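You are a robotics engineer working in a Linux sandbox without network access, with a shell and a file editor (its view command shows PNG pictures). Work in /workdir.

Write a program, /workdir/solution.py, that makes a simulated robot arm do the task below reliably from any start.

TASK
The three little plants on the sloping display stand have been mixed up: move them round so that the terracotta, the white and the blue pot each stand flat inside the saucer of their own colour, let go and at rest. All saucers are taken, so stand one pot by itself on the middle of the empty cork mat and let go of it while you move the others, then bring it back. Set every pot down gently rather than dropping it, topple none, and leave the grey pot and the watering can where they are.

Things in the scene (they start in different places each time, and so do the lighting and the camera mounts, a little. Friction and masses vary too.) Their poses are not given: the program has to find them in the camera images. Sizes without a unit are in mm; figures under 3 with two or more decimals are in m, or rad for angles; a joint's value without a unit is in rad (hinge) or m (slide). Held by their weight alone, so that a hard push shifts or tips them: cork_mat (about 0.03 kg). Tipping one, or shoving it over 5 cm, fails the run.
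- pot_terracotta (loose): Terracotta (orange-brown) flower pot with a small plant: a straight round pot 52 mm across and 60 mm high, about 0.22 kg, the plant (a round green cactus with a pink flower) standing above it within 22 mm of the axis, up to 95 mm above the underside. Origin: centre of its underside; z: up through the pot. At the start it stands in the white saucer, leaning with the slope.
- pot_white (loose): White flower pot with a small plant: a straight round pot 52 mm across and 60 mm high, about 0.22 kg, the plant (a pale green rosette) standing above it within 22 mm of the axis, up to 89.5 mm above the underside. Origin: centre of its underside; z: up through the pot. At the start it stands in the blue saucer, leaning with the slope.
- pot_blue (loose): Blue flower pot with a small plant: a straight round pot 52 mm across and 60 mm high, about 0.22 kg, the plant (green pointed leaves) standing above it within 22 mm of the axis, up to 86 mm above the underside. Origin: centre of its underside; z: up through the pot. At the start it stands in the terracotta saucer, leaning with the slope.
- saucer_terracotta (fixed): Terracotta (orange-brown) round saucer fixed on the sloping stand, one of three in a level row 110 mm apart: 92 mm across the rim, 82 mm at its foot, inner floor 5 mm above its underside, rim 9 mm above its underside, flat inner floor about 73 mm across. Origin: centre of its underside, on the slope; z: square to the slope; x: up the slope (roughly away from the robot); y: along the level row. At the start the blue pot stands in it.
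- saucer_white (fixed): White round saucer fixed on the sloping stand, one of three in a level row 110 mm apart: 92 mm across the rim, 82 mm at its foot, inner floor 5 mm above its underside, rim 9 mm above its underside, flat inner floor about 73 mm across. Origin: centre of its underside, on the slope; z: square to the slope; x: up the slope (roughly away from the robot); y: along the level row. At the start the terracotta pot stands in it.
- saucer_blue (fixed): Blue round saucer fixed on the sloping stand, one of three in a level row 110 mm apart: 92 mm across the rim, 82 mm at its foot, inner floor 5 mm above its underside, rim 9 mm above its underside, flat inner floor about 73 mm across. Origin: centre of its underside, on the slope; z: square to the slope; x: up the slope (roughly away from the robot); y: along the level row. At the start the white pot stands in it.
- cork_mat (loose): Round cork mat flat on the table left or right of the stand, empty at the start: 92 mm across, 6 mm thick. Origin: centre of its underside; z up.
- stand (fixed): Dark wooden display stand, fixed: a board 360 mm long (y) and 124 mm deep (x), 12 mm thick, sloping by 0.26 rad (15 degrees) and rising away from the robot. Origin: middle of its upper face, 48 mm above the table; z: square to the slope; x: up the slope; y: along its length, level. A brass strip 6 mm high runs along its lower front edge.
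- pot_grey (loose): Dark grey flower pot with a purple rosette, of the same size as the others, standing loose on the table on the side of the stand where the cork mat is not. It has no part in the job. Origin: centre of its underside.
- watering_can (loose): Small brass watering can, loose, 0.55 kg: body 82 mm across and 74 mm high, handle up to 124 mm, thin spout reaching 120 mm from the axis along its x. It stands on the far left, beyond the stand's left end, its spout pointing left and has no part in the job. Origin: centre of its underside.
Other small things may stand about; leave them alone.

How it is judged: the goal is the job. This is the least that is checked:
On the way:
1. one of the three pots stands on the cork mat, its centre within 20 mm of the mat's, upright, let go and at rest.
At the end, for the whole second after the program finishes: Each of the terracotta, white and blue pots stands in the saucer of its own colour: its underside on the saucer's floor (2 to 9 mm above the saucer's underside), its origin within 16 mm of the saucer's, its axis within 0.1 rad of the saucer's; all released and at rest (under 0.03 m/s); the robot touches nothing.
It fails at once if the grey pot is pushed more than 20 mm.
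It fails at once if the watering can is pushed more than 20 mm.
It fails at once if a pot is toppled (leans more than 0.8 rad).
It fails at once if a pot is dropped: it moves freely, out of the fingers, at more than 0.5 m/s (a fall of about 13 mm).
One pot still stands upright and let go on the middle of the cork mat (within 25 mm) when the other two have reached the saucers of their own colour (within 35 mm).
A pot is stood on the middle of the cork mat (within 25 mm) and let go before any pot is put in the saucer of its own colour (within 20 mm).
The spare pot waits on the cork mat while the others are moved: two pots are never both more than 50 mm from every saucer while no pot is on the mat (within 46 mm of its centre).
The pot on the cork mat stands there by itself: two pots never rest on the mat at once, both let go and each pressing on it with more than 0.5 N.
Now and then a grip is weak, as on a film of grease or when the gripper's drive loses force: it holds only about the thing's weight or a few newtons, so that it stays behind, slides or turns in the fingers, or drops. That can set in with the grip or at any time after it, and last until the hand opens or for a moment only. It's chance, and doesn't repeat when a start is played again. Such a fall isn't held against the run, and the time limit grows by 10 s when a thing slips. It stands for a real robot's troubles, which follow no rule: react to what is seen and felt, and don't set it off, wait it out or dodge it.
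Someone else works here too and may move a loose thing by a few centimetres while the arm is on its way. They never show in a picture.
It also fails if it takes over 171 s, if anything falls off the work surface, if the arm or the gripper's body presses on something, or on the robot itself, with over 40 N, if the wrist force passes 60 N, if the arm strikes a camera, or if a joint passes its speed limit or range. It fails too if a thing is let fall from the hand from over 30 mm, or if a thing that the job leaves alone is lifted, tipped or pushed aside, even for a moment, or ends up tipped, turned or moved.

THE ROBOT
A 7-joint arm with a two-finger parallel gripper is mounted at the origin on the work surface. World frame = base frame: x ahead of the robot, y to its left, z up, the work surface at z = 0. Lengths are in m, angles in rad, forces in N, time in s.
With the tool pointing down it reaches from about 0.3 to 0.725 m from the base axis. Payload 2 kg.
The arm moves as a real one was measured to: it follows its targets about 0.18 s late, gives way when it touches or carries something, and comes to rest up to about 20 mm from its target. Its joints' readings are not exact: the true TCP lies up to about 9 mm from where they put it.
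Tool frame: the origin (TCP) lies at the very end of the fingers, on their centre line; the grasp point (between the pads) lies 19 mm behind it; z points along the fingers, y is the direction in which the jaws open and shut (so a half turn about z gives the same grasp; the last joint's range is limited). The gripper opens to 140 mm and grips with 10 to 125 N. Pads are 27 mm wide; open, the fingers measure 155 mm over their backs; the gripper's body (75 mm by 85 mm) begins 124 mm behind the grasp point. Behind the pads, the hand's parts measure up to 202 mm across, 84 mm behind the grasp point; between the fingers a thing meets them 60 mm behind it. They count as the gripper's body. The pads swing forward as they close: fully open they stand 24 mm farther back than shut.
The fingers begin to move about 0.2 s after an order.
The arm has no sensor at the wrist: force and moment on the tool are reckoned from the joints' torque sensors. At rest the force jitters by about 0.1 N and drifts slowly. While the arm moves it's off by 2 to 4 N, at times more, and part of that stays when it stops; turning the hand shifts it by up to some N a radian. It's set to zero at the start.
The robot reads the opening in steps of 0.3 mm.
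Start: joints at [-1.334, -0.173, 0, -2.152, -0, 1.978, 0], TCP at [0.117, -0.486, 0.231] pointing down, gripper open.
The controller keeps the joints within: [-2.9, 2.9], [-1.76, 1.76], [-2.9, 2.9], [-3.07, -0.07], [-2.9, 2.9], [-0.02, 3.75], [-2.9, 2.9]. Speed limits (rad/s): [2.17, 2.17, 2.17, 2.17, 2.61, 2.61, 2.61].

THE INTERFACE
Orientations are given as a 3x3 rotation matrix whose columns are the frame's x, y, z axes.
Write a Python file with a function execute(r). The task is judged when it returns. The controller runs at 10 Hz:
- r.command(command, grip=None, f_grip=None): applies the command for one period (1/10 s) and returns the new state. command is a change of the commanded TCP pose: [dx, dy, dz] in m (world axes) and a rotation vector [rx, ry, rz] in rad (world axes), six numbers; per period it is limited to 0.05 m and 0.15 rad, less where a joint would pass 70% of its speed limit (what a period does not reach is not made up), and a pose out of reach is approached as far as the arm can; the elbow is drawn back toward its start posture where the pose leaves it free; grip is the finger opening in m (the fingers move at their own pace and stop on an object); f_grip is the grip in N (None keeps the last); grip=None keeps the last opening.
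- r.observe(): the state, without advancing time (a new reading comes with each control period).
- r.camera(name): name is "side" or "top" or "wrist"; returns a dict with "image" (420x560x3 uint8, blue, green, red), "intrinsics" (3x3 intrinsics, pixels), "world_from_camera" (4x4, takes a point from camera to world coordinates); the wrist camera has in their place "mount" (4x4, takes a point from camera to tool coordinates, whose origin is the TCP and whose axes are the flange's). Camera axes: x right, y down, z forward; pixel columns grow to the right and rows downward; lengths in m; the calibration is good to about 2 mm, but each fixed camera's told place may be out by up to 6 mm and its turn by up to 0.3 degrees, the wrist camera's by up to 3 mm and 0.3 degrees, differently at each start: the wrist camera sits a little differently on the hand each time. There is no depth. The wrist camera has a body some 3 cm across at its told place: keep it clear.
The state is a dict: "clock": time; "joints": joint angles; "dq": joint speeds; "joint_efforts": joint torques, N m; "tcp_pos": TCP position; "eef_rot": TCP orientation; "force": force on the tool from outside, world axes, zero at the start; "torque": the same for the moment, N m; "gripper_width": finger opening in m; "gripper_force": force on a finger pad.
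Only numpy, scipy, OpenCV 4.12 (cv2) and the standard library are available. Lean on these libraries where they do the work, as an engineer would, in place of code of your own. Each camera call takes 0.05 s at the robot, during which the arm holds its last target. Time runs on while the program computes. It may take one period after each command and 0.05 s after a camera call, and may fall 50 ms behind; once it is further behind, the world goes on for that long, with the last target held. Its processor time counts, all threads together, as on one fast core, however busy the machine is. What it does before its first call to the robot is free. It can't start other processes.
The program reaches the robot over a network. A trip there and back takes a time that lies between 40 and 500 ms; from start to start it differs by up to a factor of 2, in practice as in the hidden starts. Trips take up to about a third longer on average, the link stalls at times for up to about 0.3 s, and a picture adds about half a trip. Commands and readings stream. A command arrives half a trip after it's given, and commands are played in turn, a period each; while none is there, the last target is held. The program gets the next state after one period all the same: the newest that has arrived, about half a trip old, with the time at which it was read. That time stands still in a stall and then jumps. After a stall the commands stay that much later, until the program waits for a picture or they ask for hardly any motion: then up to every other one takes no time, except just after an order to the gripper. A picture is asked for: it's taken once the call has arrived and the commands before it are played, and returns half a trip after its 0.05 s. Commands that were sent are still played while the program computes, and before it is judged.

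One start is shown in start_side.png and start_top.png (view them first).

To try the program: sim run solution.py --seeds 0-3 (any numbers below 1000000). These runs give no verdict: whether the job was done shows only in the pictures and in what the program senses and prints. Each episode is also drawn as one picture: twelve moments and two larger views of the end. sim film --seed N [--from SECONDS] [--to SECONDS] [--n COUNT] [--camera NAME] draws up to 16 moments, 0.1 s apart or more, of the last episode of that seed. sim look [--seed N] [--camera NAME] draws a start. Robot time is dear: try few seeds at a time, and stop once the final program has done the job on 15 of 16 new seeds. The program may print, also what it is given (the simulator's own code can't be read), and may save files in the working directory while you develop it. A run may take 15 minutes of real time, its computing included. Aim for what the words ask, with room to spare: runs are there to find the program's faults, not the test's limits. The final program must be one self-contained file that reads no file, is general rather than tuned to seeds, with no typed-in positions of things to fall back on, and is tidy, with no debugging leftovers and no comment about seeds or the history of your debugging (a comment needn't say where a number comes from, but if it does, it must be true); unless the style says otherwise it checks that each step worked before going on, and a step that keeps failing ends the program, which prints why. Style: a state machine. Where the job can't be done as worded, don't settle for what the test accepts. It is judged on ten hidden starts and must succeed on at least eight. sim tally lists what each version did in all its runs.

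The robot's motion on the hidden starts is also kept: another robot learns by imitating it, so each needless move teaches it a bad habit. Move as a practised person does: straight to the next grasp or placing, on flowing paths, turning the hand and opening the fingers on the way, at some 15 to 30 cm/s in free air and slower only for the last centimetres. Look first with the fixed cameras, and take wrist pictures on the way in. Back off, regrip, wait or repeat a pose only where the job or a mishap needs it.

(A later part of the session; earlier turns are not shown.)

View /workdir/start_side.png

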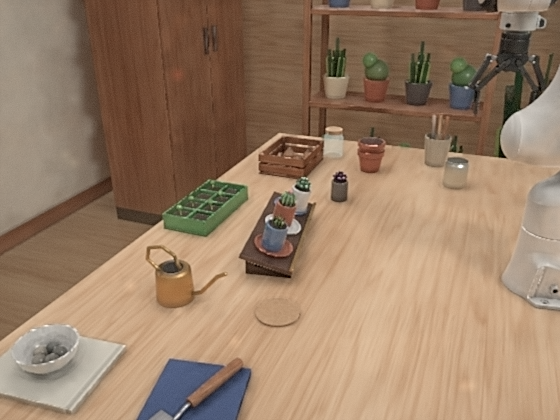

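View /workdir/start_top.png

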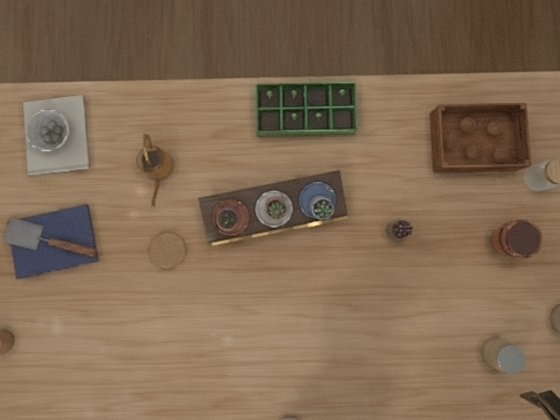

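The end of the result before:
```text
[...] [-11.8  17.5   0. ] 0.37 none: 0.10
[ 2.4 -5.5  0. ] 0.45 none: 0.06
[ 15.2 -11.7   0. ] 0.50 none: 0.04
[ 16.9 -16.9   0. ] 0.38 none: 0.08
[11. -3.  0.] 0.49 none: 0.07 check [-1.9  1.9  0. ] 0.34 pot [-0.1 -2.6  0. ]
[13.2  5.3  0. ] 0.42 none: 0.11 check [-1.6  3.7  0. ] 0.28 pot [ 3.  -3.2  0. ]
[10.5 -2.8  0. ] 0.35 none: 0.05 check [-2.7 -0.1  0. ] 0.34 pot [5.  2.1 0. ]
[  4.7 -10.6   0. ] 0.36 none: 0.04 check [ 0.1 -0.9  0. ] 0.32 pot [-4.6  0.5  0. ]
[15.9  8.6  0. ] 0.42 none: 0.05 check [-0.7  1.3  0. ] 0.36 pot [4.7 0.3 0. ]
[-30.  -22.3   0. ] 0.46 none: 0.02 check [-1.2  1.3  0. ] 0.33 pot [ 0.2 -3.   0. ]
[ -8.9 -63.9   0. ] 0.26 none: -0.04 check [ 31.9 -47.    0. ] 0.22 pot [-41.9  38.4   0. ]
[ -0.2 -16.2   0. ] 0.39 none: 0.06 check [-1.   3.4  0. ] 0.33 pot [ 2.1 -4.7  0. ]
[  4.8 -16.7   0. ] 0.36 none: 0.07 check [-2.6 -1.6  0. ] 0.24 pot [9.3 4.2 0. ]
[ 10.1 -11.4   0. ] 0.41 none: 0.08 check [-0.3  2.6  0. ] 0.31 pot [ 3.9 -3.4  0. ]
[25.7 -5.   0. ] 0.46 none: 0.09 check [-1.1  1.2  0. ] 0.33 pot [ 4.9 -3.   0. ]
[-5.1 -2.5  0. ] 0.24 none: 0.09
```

```bash
cd /workdir; sed -i 's/^MIN_MAT_SCORE = .*/MIN_MAT_SCORE = 0.17/' src.py; grep -v '#DEV' src.py > solution.py; sim run solution.py --seeds 200-207 | tee d/f2.txt | grep -v taking
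```

```bash
cd /workdir; sed -n '/^# -* job/,$p' solution.py; awk 'length>120' solution.py
```

```text
seed 200: ran (52.33 s, 1.27 s of it while the program computed)
  peaks (forces smoothed over 0.04 s; joint_speed as a share of its limit): {'wrist_N': 11.24, 'joint_speed': 0.27}
  printed:
     15.8 s  it stands on the mat, 6 mm off the middle
     50.8 s  all pots stand in their own saucers; off the middle: terracotta 1 mm, white 15 mm, blue 15 mm
seed 201: ran (51.96 s, 0.94 s of it while the program computed)
  peaks (forces smoothed over 0.04 s; joint_speed as a share of its limit): {'wrist_N': 10.55, 'joint_speed': 0.26}
  printed:
     16.2 s  it stands on the mat, 1 mm off the middle
     50.4 s  all pots stand in their own saucers; off the middle: terracotta 2 mm, white 15 mm, blue 16 mm
seed 202: ran (52.58 s, 1.06 s of it while the program computed)
  peaks (forces smoothed over 0.04 s; joint_speed as a share of its limit): {'wrist_N': 10.39, 'joint_speed': 0.28}
  printed:
     16.4 s  it stands on the mat, 3 mm off the middle
     51.1 s  all pots stand in their own saucers; off the middle: terracotta 6 mm, white 15 mm, blue 16 mm
seed 203: ran (52.98 s, 0.69 s of it while the program computed)
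  peaks (forces smoothed over 0.04 s; joint_speed as a share of its limit): {'wrist_N': 10.33, 'joint_speed': 0.27}; upsets: ['cork_mat was moved 23 mm at 9.3 s']
  printed:
     15.3 s  it stands on the mat, 2 mm off the middle
     42.1 s  the grip on the white pot is weak
     51.4 s  all pots stand in their own saucers; off the middle: terracotta 1 mm, white 16 mm, blue 16 mm
seed 204: ran (53.03 s, 0.68 s of it while the program computed)
  peaks (forces smoothed over 0.04 s; joint_speed as a share of its limit): {'wrist_N': 12.03, 'joint_speed': 0.25}
  printed:
     16.7 s  it stands on the mat, 3 mm off the middle
     51.5 s  all pots stand in their own saucers; off the middle: terracotta 4 mm, white 15 mm, blue 15 mm
seed 205: ran (55.23 s, 0.9 s of it while the program computed)
  peaks (forces smoothed over 0.04 s; joint_speed as a share of its limit): {'wrist_N': 10.53, 'joint_speed': 0.25}; upsets: ['cork_mat was moved 21 mm at 9.7 s']
  printed:
     15.9 s  it stands on the mat, 5 mm off the middle
     44.6 s  the grip on the white pot is weak
     53.7 s  all pots stand in their own saucers; off the middle: terracotta 4 mm, white 16 mm, blue 16 mm
seed 206: ran (49.76 s, 0.87 s of it while the program computed)
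  peaks (forces smoothed over 0.04 s; joint_speed as a share of its limit): {'wrist_N': 9.86, 'joint_speed': 0.24}; upsets: ['cork_mat was moved 22 mm at 10.3 s']
  printed:
     15.9 s  it stands on the mat, 8 mm off the middle
     48.2 s  all pots stand in their own saucers; off the middle: terracotta 5 mm, white 16 mm, blue 15 mm
seed 207: ran (49.01 s, 1.14 s of it while the program computed)
  peaks (forces smoothed over 0.04 s; joint_speed as a share of its limit): {'wrist_N': 11.19, 'joint_speed': 0.4}; upsets: ['cork_mat was moved 16 mm at 5.7 s']
  printed:
     15.5 s  it stands on the mat, 8 mm off the middle
     47.5 s  all pots stand in their own saucers; off the middle: terracotta 5 mm, white 15 mm, blue 16 mm
seed 200 drawn, picture: /workdir/pics/film_37_200.png
seed 201 drawn, picture: /workdir/pics/film_37_201.png
seed 202 drawn, picture: /workdir/pics/film_37_202.png
seed 203 drawn, picture: /workdir/pics/film_37_203.png
seed 204 drawn, picture: /workdir/pics/film_37_204.png
seed 205 drawn, picture: /workdir/pics/film_37_205.png
seed 206 drawn, picture: /workdir/pics/film_37_206.png
seed 207 drawn, picture: /workdir/pics/film_37_207.png
8 run
```

```text
# --------------------------------------------------------------------- job

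MAT = "mat"
STARTS_IN = {"terracotta": "white", "white": "blue", "blue": "terracotta"}
GLAZED = ("white", "blue")

HAND_ON_POT = Pose(0.027 * Z, np.diag([1.0, -1.0, -1.0]))
OPEN = 0.082
ON_POT = (0.046, 0.056)     # openings with a pot's wall between the fingers
SHUT = 0.008
HOVER = 0.092               # above the grasp, the fingertips clear of the plant
CRUISE = 0.172              # fingertip heights: empty,
LOW_CARRY = 0.158           # with a pot,
HIGH_CARRY = 0.205          # and with a pot over other pots
REGRIP_LIFT = 0.023         # up to here the fingers stay on the wall of a pot that does not follow
CREEP_SPEED = 0.016
BLOCKED_FORCE = 9.0
GLAZED_OFFSET = -0.005      # glaze on glaze slides, so such a pot is set down toward the lower rim
IN_SAUCER = 0.020           # as seen: a pot against the rim is 15 mm off the middle
ON_MAT = 0.013
MAX_TRIES = 5


class Stuck(Exception):
    """A step keeps failing."""


class PotSorter:
    """The state machine: each state is a method that returns the next state, or None at the end.

    survey > choose > approach > descend > grasp > carry > sight > lower > release > choose ... > inspect
    The pot on the mat also passes check_mat. A weak grip leads to regrip, a lost pot to slipped and search.
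    """

    def __init__(self, r):
        self.r = r
        self.arm = Arm(r)
        self.failures = Counter()
        self.stand = self.mat = None
        self.stand_seen_close = False
        self.slots = {}                 # saucer colour -> place in the row
        self.place = dict(STARTS_IN)    # pot colour -> saucer colour, MAT, or None when elsewhere
        self.pots = {}                  # pot colour -> pose
        self.spare = None               # the pot that has to wait on the mat
        self.colour = None              # the pot being moved
        self.grasp_pose = None          # where the hand took it
        self.held = None                # its pose in the tool frame
        self.by_plant = False           # whether it has slid so far that it hangs by its plant

    def run(self):
        state = self.survey
        while state:
            state = state()

    # -- helpers

    def say(self, text):
        print(f"{self.arm.state['clock']:5.1f} s  {text}")

    def retry(self, why, state):
        self.failures[why] += 1
        if self.failures[why] >= MAX_TRIES:
            raise Stuck(why)
        self.say(why)
        return state

    def seat(self, place):
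        """Where a pot's underside is when it stands in the middle of a saucer or of the mat."""
        if place == MAT:
            return self.mat
        return self.stand.moved(y=self.slots[place] * SAUCER_PITCH, z=SAUCER_FLOOR)

    def destination(self, colour):
        return MAT if colour == self.spare else colour

    def aim(self):
        place = self.destination(self.colour)
        return self.seat(place).moved(x=GLAZED_OFFSET if place in GLAZED else 0.0)

    def other_pots(self):
        return [pot for colour, pot in self.pots.items() if colour != self.colour]

    def holding(self):
        return (SHUT if self.by_plant else ON_POT[0]) < self.arm.opening < ON_POT[1]

    def fly(self, above, height):
        """Take the empty hand to this height above the grasp of a pot's pose."""
        arm, goal = self.arm, above.moved(z=height) @ HAND_ON_POT
        far = np.linalg.norm((goal.p - arm.goal.p)[:2]) > 0.07
        arm.add_arc(goal, max(arm.goal.p[2], CRUISE) if far else 0.0)
        while arm.legs:
            arm.lean(expected_trim(above, loaded=False))
            arm.tick()

    def look_at_stand(self):
        """A wrist picture that shows the stand, or None.

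        The first one, taken at rest, fixes the stand's pose. In later ones the arm may still be
        moving, so the stand tells where the camera was.
        """
        if not self.stand_seen_close:
            self.arm.settle()
        view = self.arm.look()
        stand, score = refit_stand(view, self.stand, 0.012 if self.stand_seen_close else 0.027)
        if score < MIN_STAND_SCORE:
            return None
        if self.stand_seen_close:
            view.camera = self.stand @ stand.inverse() @ view.camera
        else:
            self.mat = self.mat.shifted(stand.p - self.stand.p)
            self.stand, self.stand_seen_close = stand, True
            self.pots = {colour: self.seat(place) for colour, place in self.place.items()}
        return view

    def beyond_board(self, pose):
        """How far outside the board's edge a pose lies, seen from above."""
        return np.max(np.abs(levelled(self.stand, 0.0).offset(pose)[:2]) - BOARD_HALF)

    def with_room_for_fingers(self, pot):
        """The pot's pose, turned about its axis as little as keeps the open fingers off other things."""
        def room(turned):
            fingers = [turned.moved(x, side * (OPEN / 2 + 0.008), POT_HEIGHT / 2)
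                       for side in (-1, 1) for x in (-PAD_HALF, 0.0, PAD_HALF)]
            gaps = [other.off_axis(finger) - POT_RADIUS for other in self.other_pots() for finger in fingers]
            if pot.axis[2] > 0.99:
                gaps += [self.beyond_board(finger) for finger in fingers]
            return min(gaps + [0.010])

        return max((pot.turned(yaw * Z) for yaw in (0.0, 0.4, -0.4, 0.8, -0.8, 1.2, -1.2, 1.57)), key=room)

    def open_fingers(self):
        self.arm.set_fingers(OPEN)
        if not self.arm.play_until(lambda: self.arm.opening > ON_POT[1], 2.5):
            raise Stuck("the fingers do not open")

    def let_go(self):
        """Stop pressing, open the fingers and start the way up."""
        arm = self.arm
        arm.halt()
        arm.add_leg(arm.goal.moved(z=min(arm.goal.offset(arm.pose)[2], 0.0)), duration=0.4)
        self.open_fingers()
        arm.add_leg(arm.goal.moved(z=-max(HOVER, CRUISE - arm.goal.p[2])), overlap=0.4)

    # -- states

    def survey(self):
        """Find the stand, the saucers' colours and the mat from above, and choose the spare pot."""
        view = View(self.r.camera("top"))
        self.stand, stand_score = find_stand(view)
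        self.mat, mat_score = find_mat_beside(view, self.stand)
        if stand_score < MIN_STAND_SCORE or mat_score < MIN_MAT_SCORE:
            return self.retry("the top camera does not show the stand and the mat", self.survey)
        self.slots = saucer_slots(view, self.stand)
        self.pots = {colour: self.seat(place) for colour, place in self.place.items()}
        self.spare = min(self.pots, key=lambda colour: self.mat.off_axis(self.pots[colour]))
        self.arm.set_fingers(OPEN)
        return self.choose

    def choose(self):
        """Take a pot whose destination is free, a stray one first."""
        if all(place == colour for colour, place in self.place.items() if colour != self.spare):
            self.spare = None
        ready = [colour for colour in self.place if self.destination(colour) not in self.place.values()]
        if not ready:
            return self.inspect
        self.colour = min(ready, key=lambda colour: self.place[colour] is not None)
        self.say(f"taking the {self.colour} pot to {'the mat' if self.colour == self.spare else 'its saucer'}")
        return self.approach

    def approach(self):
        """Come over the pot and find it with the wrist camera."""
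        place = self.place[self.colour]
        guess = self.with_room_for_fingers(self.pots[self.colour])
        self.fly(guess, HOVER)
        if place in self.slots:
            view = self.look_at_stand()
            if view is None:
                return self.retry("the wrist camera does not show the stand", self.approach)
            guess = Pose(self.seat(place).p, guess.R)
        else:
            view = self.arm.look()
        for other in self.other_pots():
            view.hide_pot(other)
        pot, score = find_pot(view, guess, 0.048)
        if score < MIN_POT_SCORE:
            return self.retry(f"the {self.colour} pot is not where it was", self.search)
        self.pots[self.colour] = pot
        if pot.off_axis(self.arm.goal) > 0.045:
            return self.retry(f"the {self.colour} pot has moved", self.approach)
        return self.descend

    def descend(self):
        """Go down until the open fingers stand round the pot."""
        arm, pot = self.arm, self.pots[self.colour]
        along, across = pot.R.T[:2]
        hover = pot.moved(z=HOVER) @ HAND_ON_POT
        overlap = 0.6 if abs(pot.offset(arm.goal)[1]) < 0.012 else 0.25
        arm.add_leg(hover, duration=0.6)
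        arm.add_leg(pot @ HAND_ON_POT, overlap, duration=1.3)
        rest = arm.state["force"]
        while arm.legs:
            arm.steer(*((along, across) if arm.time_left < 0.35 else (across,)))
            arm.tick()
            if (arm.state["force"] - rest) @ pot.axis > BLOCKED_FORCE:
                arm.halt()
                arm.add_leg(hover)
                return self.retry("the fingers met something on the way down", self.approach)
        arm.steer(along, across)
        arm.tick()
        return self.grasp

    def grasp(self):
        arm, pot = self.arm, self.pots[self.colour]
        self.grasp_pose, self.by_plant = arm.goal, False
        arm.set_fingers(0.0)
        arm.play_until(lambda: arm.grip_is_firm or arm.opening < SHUT, 1.6)
        if not self.holding():
            self.let_go()
            return self.retry(f"the fingers did not close on the {self.colour} pot", self.approach)
        if not arm.grip_is_firm:
            return self.regrip
        self.held = Pose((arm.pose.inverse() @ pot).p * [1, 0, 1], HAND_ON_POT.R)
        self.place[self.colour] = None
        return self.carry

    def regrip(self):
        """The grip is weak while the pot is still at its seat: put it back and take hold afresh."""
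        arm = self.arm
        arm.halt()
        arm.add_leg(self.grasp_pose, duration=0.3)
        if arm.legs:
            for _ in range(LAG + 1):
                arm.tick()
        arm.play_until(lambda: self.grasp_pose.offset(arm.pose)[2] > -0.005, 0.6)
        self.open_fingers()
        return self.retry(f"the grip on the {self.colour} pot is weak", self.grasp)

    def carry(self, view_shift=np.zeros(3)):
        """Lift the pot and bring it over its destination."""
        arm, aim = self.arm, self.aim()
        over = aim.moved(z=0.105 if self.colour == self.spare else 0.05).shifted(view_shift)
        goal = over @ self.held.inverse()
        route = np.linspace(arm.goal.p, goal.p, 30)
        crossing = any(np.linalg.norm((route - pot.moved(z=PLANT_MIDDLE).p)[:, :2], axis=1).min() < 0.08
                       for pot in self.other_pots())
        arm.add_arc(goal, (HIGH_CARRY if crossing else LOW_CARRY) + self.held.p[2] - HAND_ON_POT.p[2])
        while arm.legs:
            arm.lean(expected_trim(aim, loaded=True))
            arm.tick()
            if not self.holding():
                return self.slipped
            if not arm.grip_is_firm and np.linalg.norm(arm.target.p - self.grasp_pose.p) < REGRIP_LIFT:
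                return self.regrip
        return self.sight

    def sight(self):
        """See how the pot sits in the fingers, and where its saucer or the mat lies."""
        view = self.arm.look()
        if not self.holding():
            return self.slipped
        expected = view.tool @ self.held
        pot, score = find_held_pot(view, expected)
        if score >= MIN_POT_SCORE:
            rise, ray = expected.offset(pot)[2], pot.moved(z=POT_HEIGHT).p - view.camera.p
            if rise > -0.006:       # the picture's depth is no better than this: keep the grasp's
                pot = pot.shifted(-ray * rise / (ray @ expected.axis))
            self.held = view.tool.inverse() @ pot
        view.hide_pot(view.tool @ self.held)
        if self.colour != self.spare:
            stand, score = refit_stand(view, self.stand, 0.012)
            if score >= MIN_STAND_SCORE:    # the hand is still sinking, so only the sideways error counts
                self.stand = self.stand.moved(y=np.clip(self.stand.offset(stand)[1], -0.004, 0.004))
            return self.lower
        mat, score = find_mat(view, self.mat, shifts_on(self.mat, 0.066, 0.002))
        if score < MIN_MAT_SCORE:
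            past_the_pot = self.mat.R @ [0.04, 0.0, 0.04]
            return self.retry("the wrist camera does not show the mat", lambda: self.carry(past_the_pot))
        self.mat = mat
        return self.lower

    def lower(self):
        """Go down, the last of the way slowly, until the pot is felt to stand."""
        arm, aim, hand = self.arm, self.aim(), self.held.inverse()
        along, across = aim.R.T[:2]
        height = aim.offset(arm.goal @ self.held)[2]
        overlap = 0.6 if aim.off_axis(arm.goal @ self.held) < 0.015 else 0.25
        arm.add_leg(aim.moved(z=height) @ hand, duration=0.6)
        arm.add_leg(aim.moved(z=0.012) @ hand, overlap, duration=0.7 + 4 * height)
        readings = []
        while aim.offset(arm.target @ self.held)[2] > -0.035:
            slow = arm.time_left < 0.35
            if slow:
                arm.goal = arm.goal.shifted(-CREEP_SPEED * PERIOD * aim.axis)
            arm.steer(*((along, across) if slow else (across,)))
            if not arm.tick():
                continue
            if not self.holding():
                return self.slipped
            height, push = aim.offset(arm.pose @ self.held)[2], arm.state["force"] @ aim.axis
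            free = [p for h, p in readings if h > height + 0.002][-6:]
            if len(free) >= 3:
                stopped = readings[-1][0] - height < 0.0007
                touching = stopped and push - np.median(free) > (2.5 if height < 0.004 else 6.0)
                if touching or height < -0.009:     # in a weak grip the fingers slide on down the pot
                    break
            readings.append((height, push))
        if height > 0.035:
            arm.halt()
            return self.retry(f"the {self.colour} pot met something on the way down", self.carry)
        return self.release

    def release(self):
        place = self.destination(self.colour)
        self.let_go()
        self.place[self.colour], self.pots[self.colour] = place, self.aim()
        return self.check_mat if place == MAT else self.choose

    def check_mat(self):
        """On the way up, make sure that the pot stands on the middle of the mat."""
        while self.arm.legs:
            self.arm.tick()
        view = self.arm.look()
        pot, pot_score = find_pot(view, self.mat, 0.036)
        if pot_score < MIN_POT_SCORE:
            return self.retry(f"the {self.colour} pot does not stand on the mat", self.search)
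        view.hide_pot(pot)
        mat, mat_score = find_mat(view, self.mat, shifts_on(self.mat, 0.05, 0.002))
        self.pots[self.colour] = pot
        if mat_score >= MIN_MAT_SCORE:
            self.mat = mat
        if self.mat.off_axis(pot) > ON_MAT:
            self.place[self.colour] = None
            return self.retry(f"the {self.colour} pot is off the middle of the mat", self.choose)
        self.say(f"it stands on the mat, {1000 * self.mat.off_axis(pot):.0f} mm off the middle")
        return self.choose

    def slipped(self):
        """The fingers have come off the pot's wall: either it is gone, or they have caught its plant."""
        arm = self.arm
        self.pots[self.colour] = arm.pose @ self.held
        arm.halt()
        opening = np.inf
        while SHUT < arm.opening < opening - 0.001:
            opening = arm.opening
            arm.play_until(lambda: arm.opening < opening - 0.001, 0.4)
        if arm.opening > SHUT:
            self.by_plant = True
            self.held = Pose((PLANT_MIDDLE - 0.008) * Z, HAND_ON_POT.R)
            return self.retry(f"the {self.colour} pot hangs by its plant", self.carry)
        arm.set_fingers(OPEN)
        return self.retry(f"the {self.colour} pot slipped out of the fingers", self.search)

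    def search(self):
        """Look down from higher up for the pot, on the stand and on the table."""
        last = self.pots[self.colour]
        table = levelled(Pose(last.p, self.stand.R), self.mat.p[2] - MAT_HEIGHT / 2)
        board = self.stand.moved(*self.stand.offset(last)[:2], SAUCER_FLOOR - 0.001)
        near_stand = self.beyond_board(last) < 0.03
        missed = f"the {self.colour} pot is nowhere to be seen standing upright"
        self.fly(board if near_stand else table, (0.13 if near_stand else 0.17) + 0.03 * self.failures[missed])
        self.arm.settle()
        view = self.arm.look()
        for other in self.other_pots():
            view.hide_pot(other)
        fits = [find_pot(view, plane, 0.15, candidates=25) for plane in (board, table)]
        fits = [fit for fit, on_board in zip(fits, (True, False)) if (self.beyond_board(fit[0]) < 0) == on_board]
        pot, score = max(fits, key=lambda fit: fit[1], default=(last, 0.0))
        if score < MIN_STRAY_SCORE:
            return self.retry(missed, self.search)
        saucer = next((c for c in self.slots if self.seat(c).off_axis(pot) < IN_SAUCER), None)
        self.pots[self.colour], self.place[self.colour] = pot, saucer
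        if self.colour == self.spare and self.mat.off_axis(pot) < ON_MAT:
            self.place[self.colour] = MAT
        return self.choose

    def inspect(self):
        """Draw back over the stand and check that every pot stands in its saucer."""
        self.fly(self.stand, 0.15)
        view = self.look_at_stand()
        if view is None:
            return self.retry("the wrist camera does not show the stand", self.inspect)
        offsets = []
        for colour in self.place:
            seat = self.seat(colour)
            pot, score = find_pot(view, seat, 0.036)
            if score < MIN_POT_SCORE or seat.off_axis(pot) > IN_SAUCER:
                self.colour = colour
                return self.retry(f"the {colour} pot is not seen in its saucer", self.search)
            offsets.append(f"{colour} {1000 * seat.off_axis(pot):.0f} mm")
        self.say(f"all pots stand in their own saucers; off the middle: {', '.join(offsets)}")
        return None


def execute(r):
    try:
        PotSorter(r).run()
    except Stuck as why:
        print(f"Giving up: {why}")
```

```bash
cd /workdir; sim run solution.py --seeds 208-215 | tee d/f3.txt | grep -v taking; python3 - <<'E'
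import cv2,glob,numpy as np
I=[cv2.imread(sorted(glob.glob(f'pics/film_*_{s}.png'))[-1]) for s in range(200,216)]
I=[im[745:965,50:550] for im in I]
cv2.imwrite('d/m.png',np.vstack([np.hstack(I[i:i+4]) for i in range(0,16,4)]))
E
```

View /workdir/d/m.png

```text
seed 208: ran (49.46 s, 0.78 s of it while the program computed)
  peaks (forces smoothed over 0.04 s; joint_speed as a share of its limit): {'wrist_N': 10.77, 'joint_speed': 0.25}
  printed:
     15.5 s  it stands on the mat, 5 mm off the middle
     48.0 s  all pots stand in their own saucers; off the middle: terracotta 3 mm, white 16 mm, blue 16 mm
seed 209: ran (56.38 s, 1.23 s of it while the program computed)
  peaks (forces smoothed over 0.04 s; joint_speed as a share of its limit): {'wrist_N': 10.8, 'joint_speed': 0.38}
  printed:
     15.0 s  it stands on the mat, 2 mm off the middle
     49.1 s  the terracotta pot is not seen in its saucer
     51.1 s  the terracotta pot is nowhere to be seen standing upright
     54.9 s  all pots stand in their own saucers; off the middle: terracotta 20 mm, white 15 mm, blue 16 mm
seed 210: ran (51.59 s, 0.58 s of it while the program computed)
  peaks (forces smoothed over 0.04 s; joint_speed as a share of its limit): {'wrist_N': 10.69, 'joint_speed': 0.27}; upsets: ['cork_mat was moved 23 mm at 9.4 s']
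  printed:
     15.7 s  it stands on the mat, 3 mm off the middle
     50.1 s  all pots stand in their own saucers; off the middle: terracotta 3 mm, white 15 mm, blue 15 mm
seed 211: ran (53.58 s, 0.78 s of it while the program computed)
  peaks (forces smoothed over 0.04 s; joint_speed as a share of its limit): {'wrist_N': 11.89, 'joint_speed': 0.35}; upsets: ['cork_mat was moved 22 mm at 9.8 s']
  printed:
     15.7 s  it stands on the mat, 5 mm off the middle
     52.0 s  all pots stand in their own saucers; off the middle: terracotta 2 mm, white 15 mm, blue 15 mm
seed 212: ran (47.43 s, 0.72 s of it while the program computed)
  peaks (forces smoothed over 0.04 s; joint_speed as a share of its limit): {'wrist_N': 10.9, 'joint_speed': 0.25}
  printed:
     14.0 s  it stands on the mat, 6 mm off the middle
     46.0 s  all pots stand in their own saucers; off the middle: terracotta 4 mm, white 16 mm, blue 16 mm
seed 213: ran (48.7 s, 0.54 s of it while the program computed)
  peaks (forces smoothed over 0.04 s; joint_speed as a share of its limit): {'wrist_N': 10.04, 'joint_speed': 0.25}
  printed:
     14.4 s  it stands on the mat, 4 mm off the middle
     47.2 s  all pots stand in their own saucers; off the middle: terracotta 1 mm, white 15 mm, blue 15 mm
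seed 214: ran (53.2 s, 0.59 s of it while the program computed)
  peaks (forces smoothed over 0.04 s; joint_speed as a share of its limit): {'wrist_N': 10.5, 'joint_speed': 0.42}; upsets: ['cork_mat was moved 24 mm at 7.5 s']
  printed:
     16.3 s  it stands on the mat, 7 mm off the middle
     51.7 s  all pots stand in their own saucers; off the middle: terracotta 6 mm, white 15 mm, blue 16 mm
seed 215: ran (50.03 s, 0.43 s of it while the program computed)
  peaks (forces smoothed over 0.04 s; joint_speed as a share of its limit): {'wrist_N': 9.28, 'joint_speed': 0.25}; upsets: ['cork_mat was moved 25 mm at 7.1 s']
  printed:
     15.5 s  it stands on the mat, 6 mm off the middle
     48.6 s  all pots stand in their own saucers; off the middle: terracotta 1 mm, white 15 mm, blue 15 mm
seed 208 drawn, picture: /workdir/pics/film_45_208.png
seed 209 drawn, picture: /workdir/pics/film_45_209.png
seed 210 drawn, picture: /workdir/pics/film_45_210.png
seed 211 drawn, picture: /workdir/pics/film_45_211.png
seed 212 drawn, picture: /workdir/pics/film_45_212.png
seed 213 drawn, picture: /workdir/pics/film_45_213.png
seed 214 drawn, picture: /workdir/pics/film_45_214.png
seed 215 drawn, picture: /workdir/pics/film_45_215.png
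8 run
```

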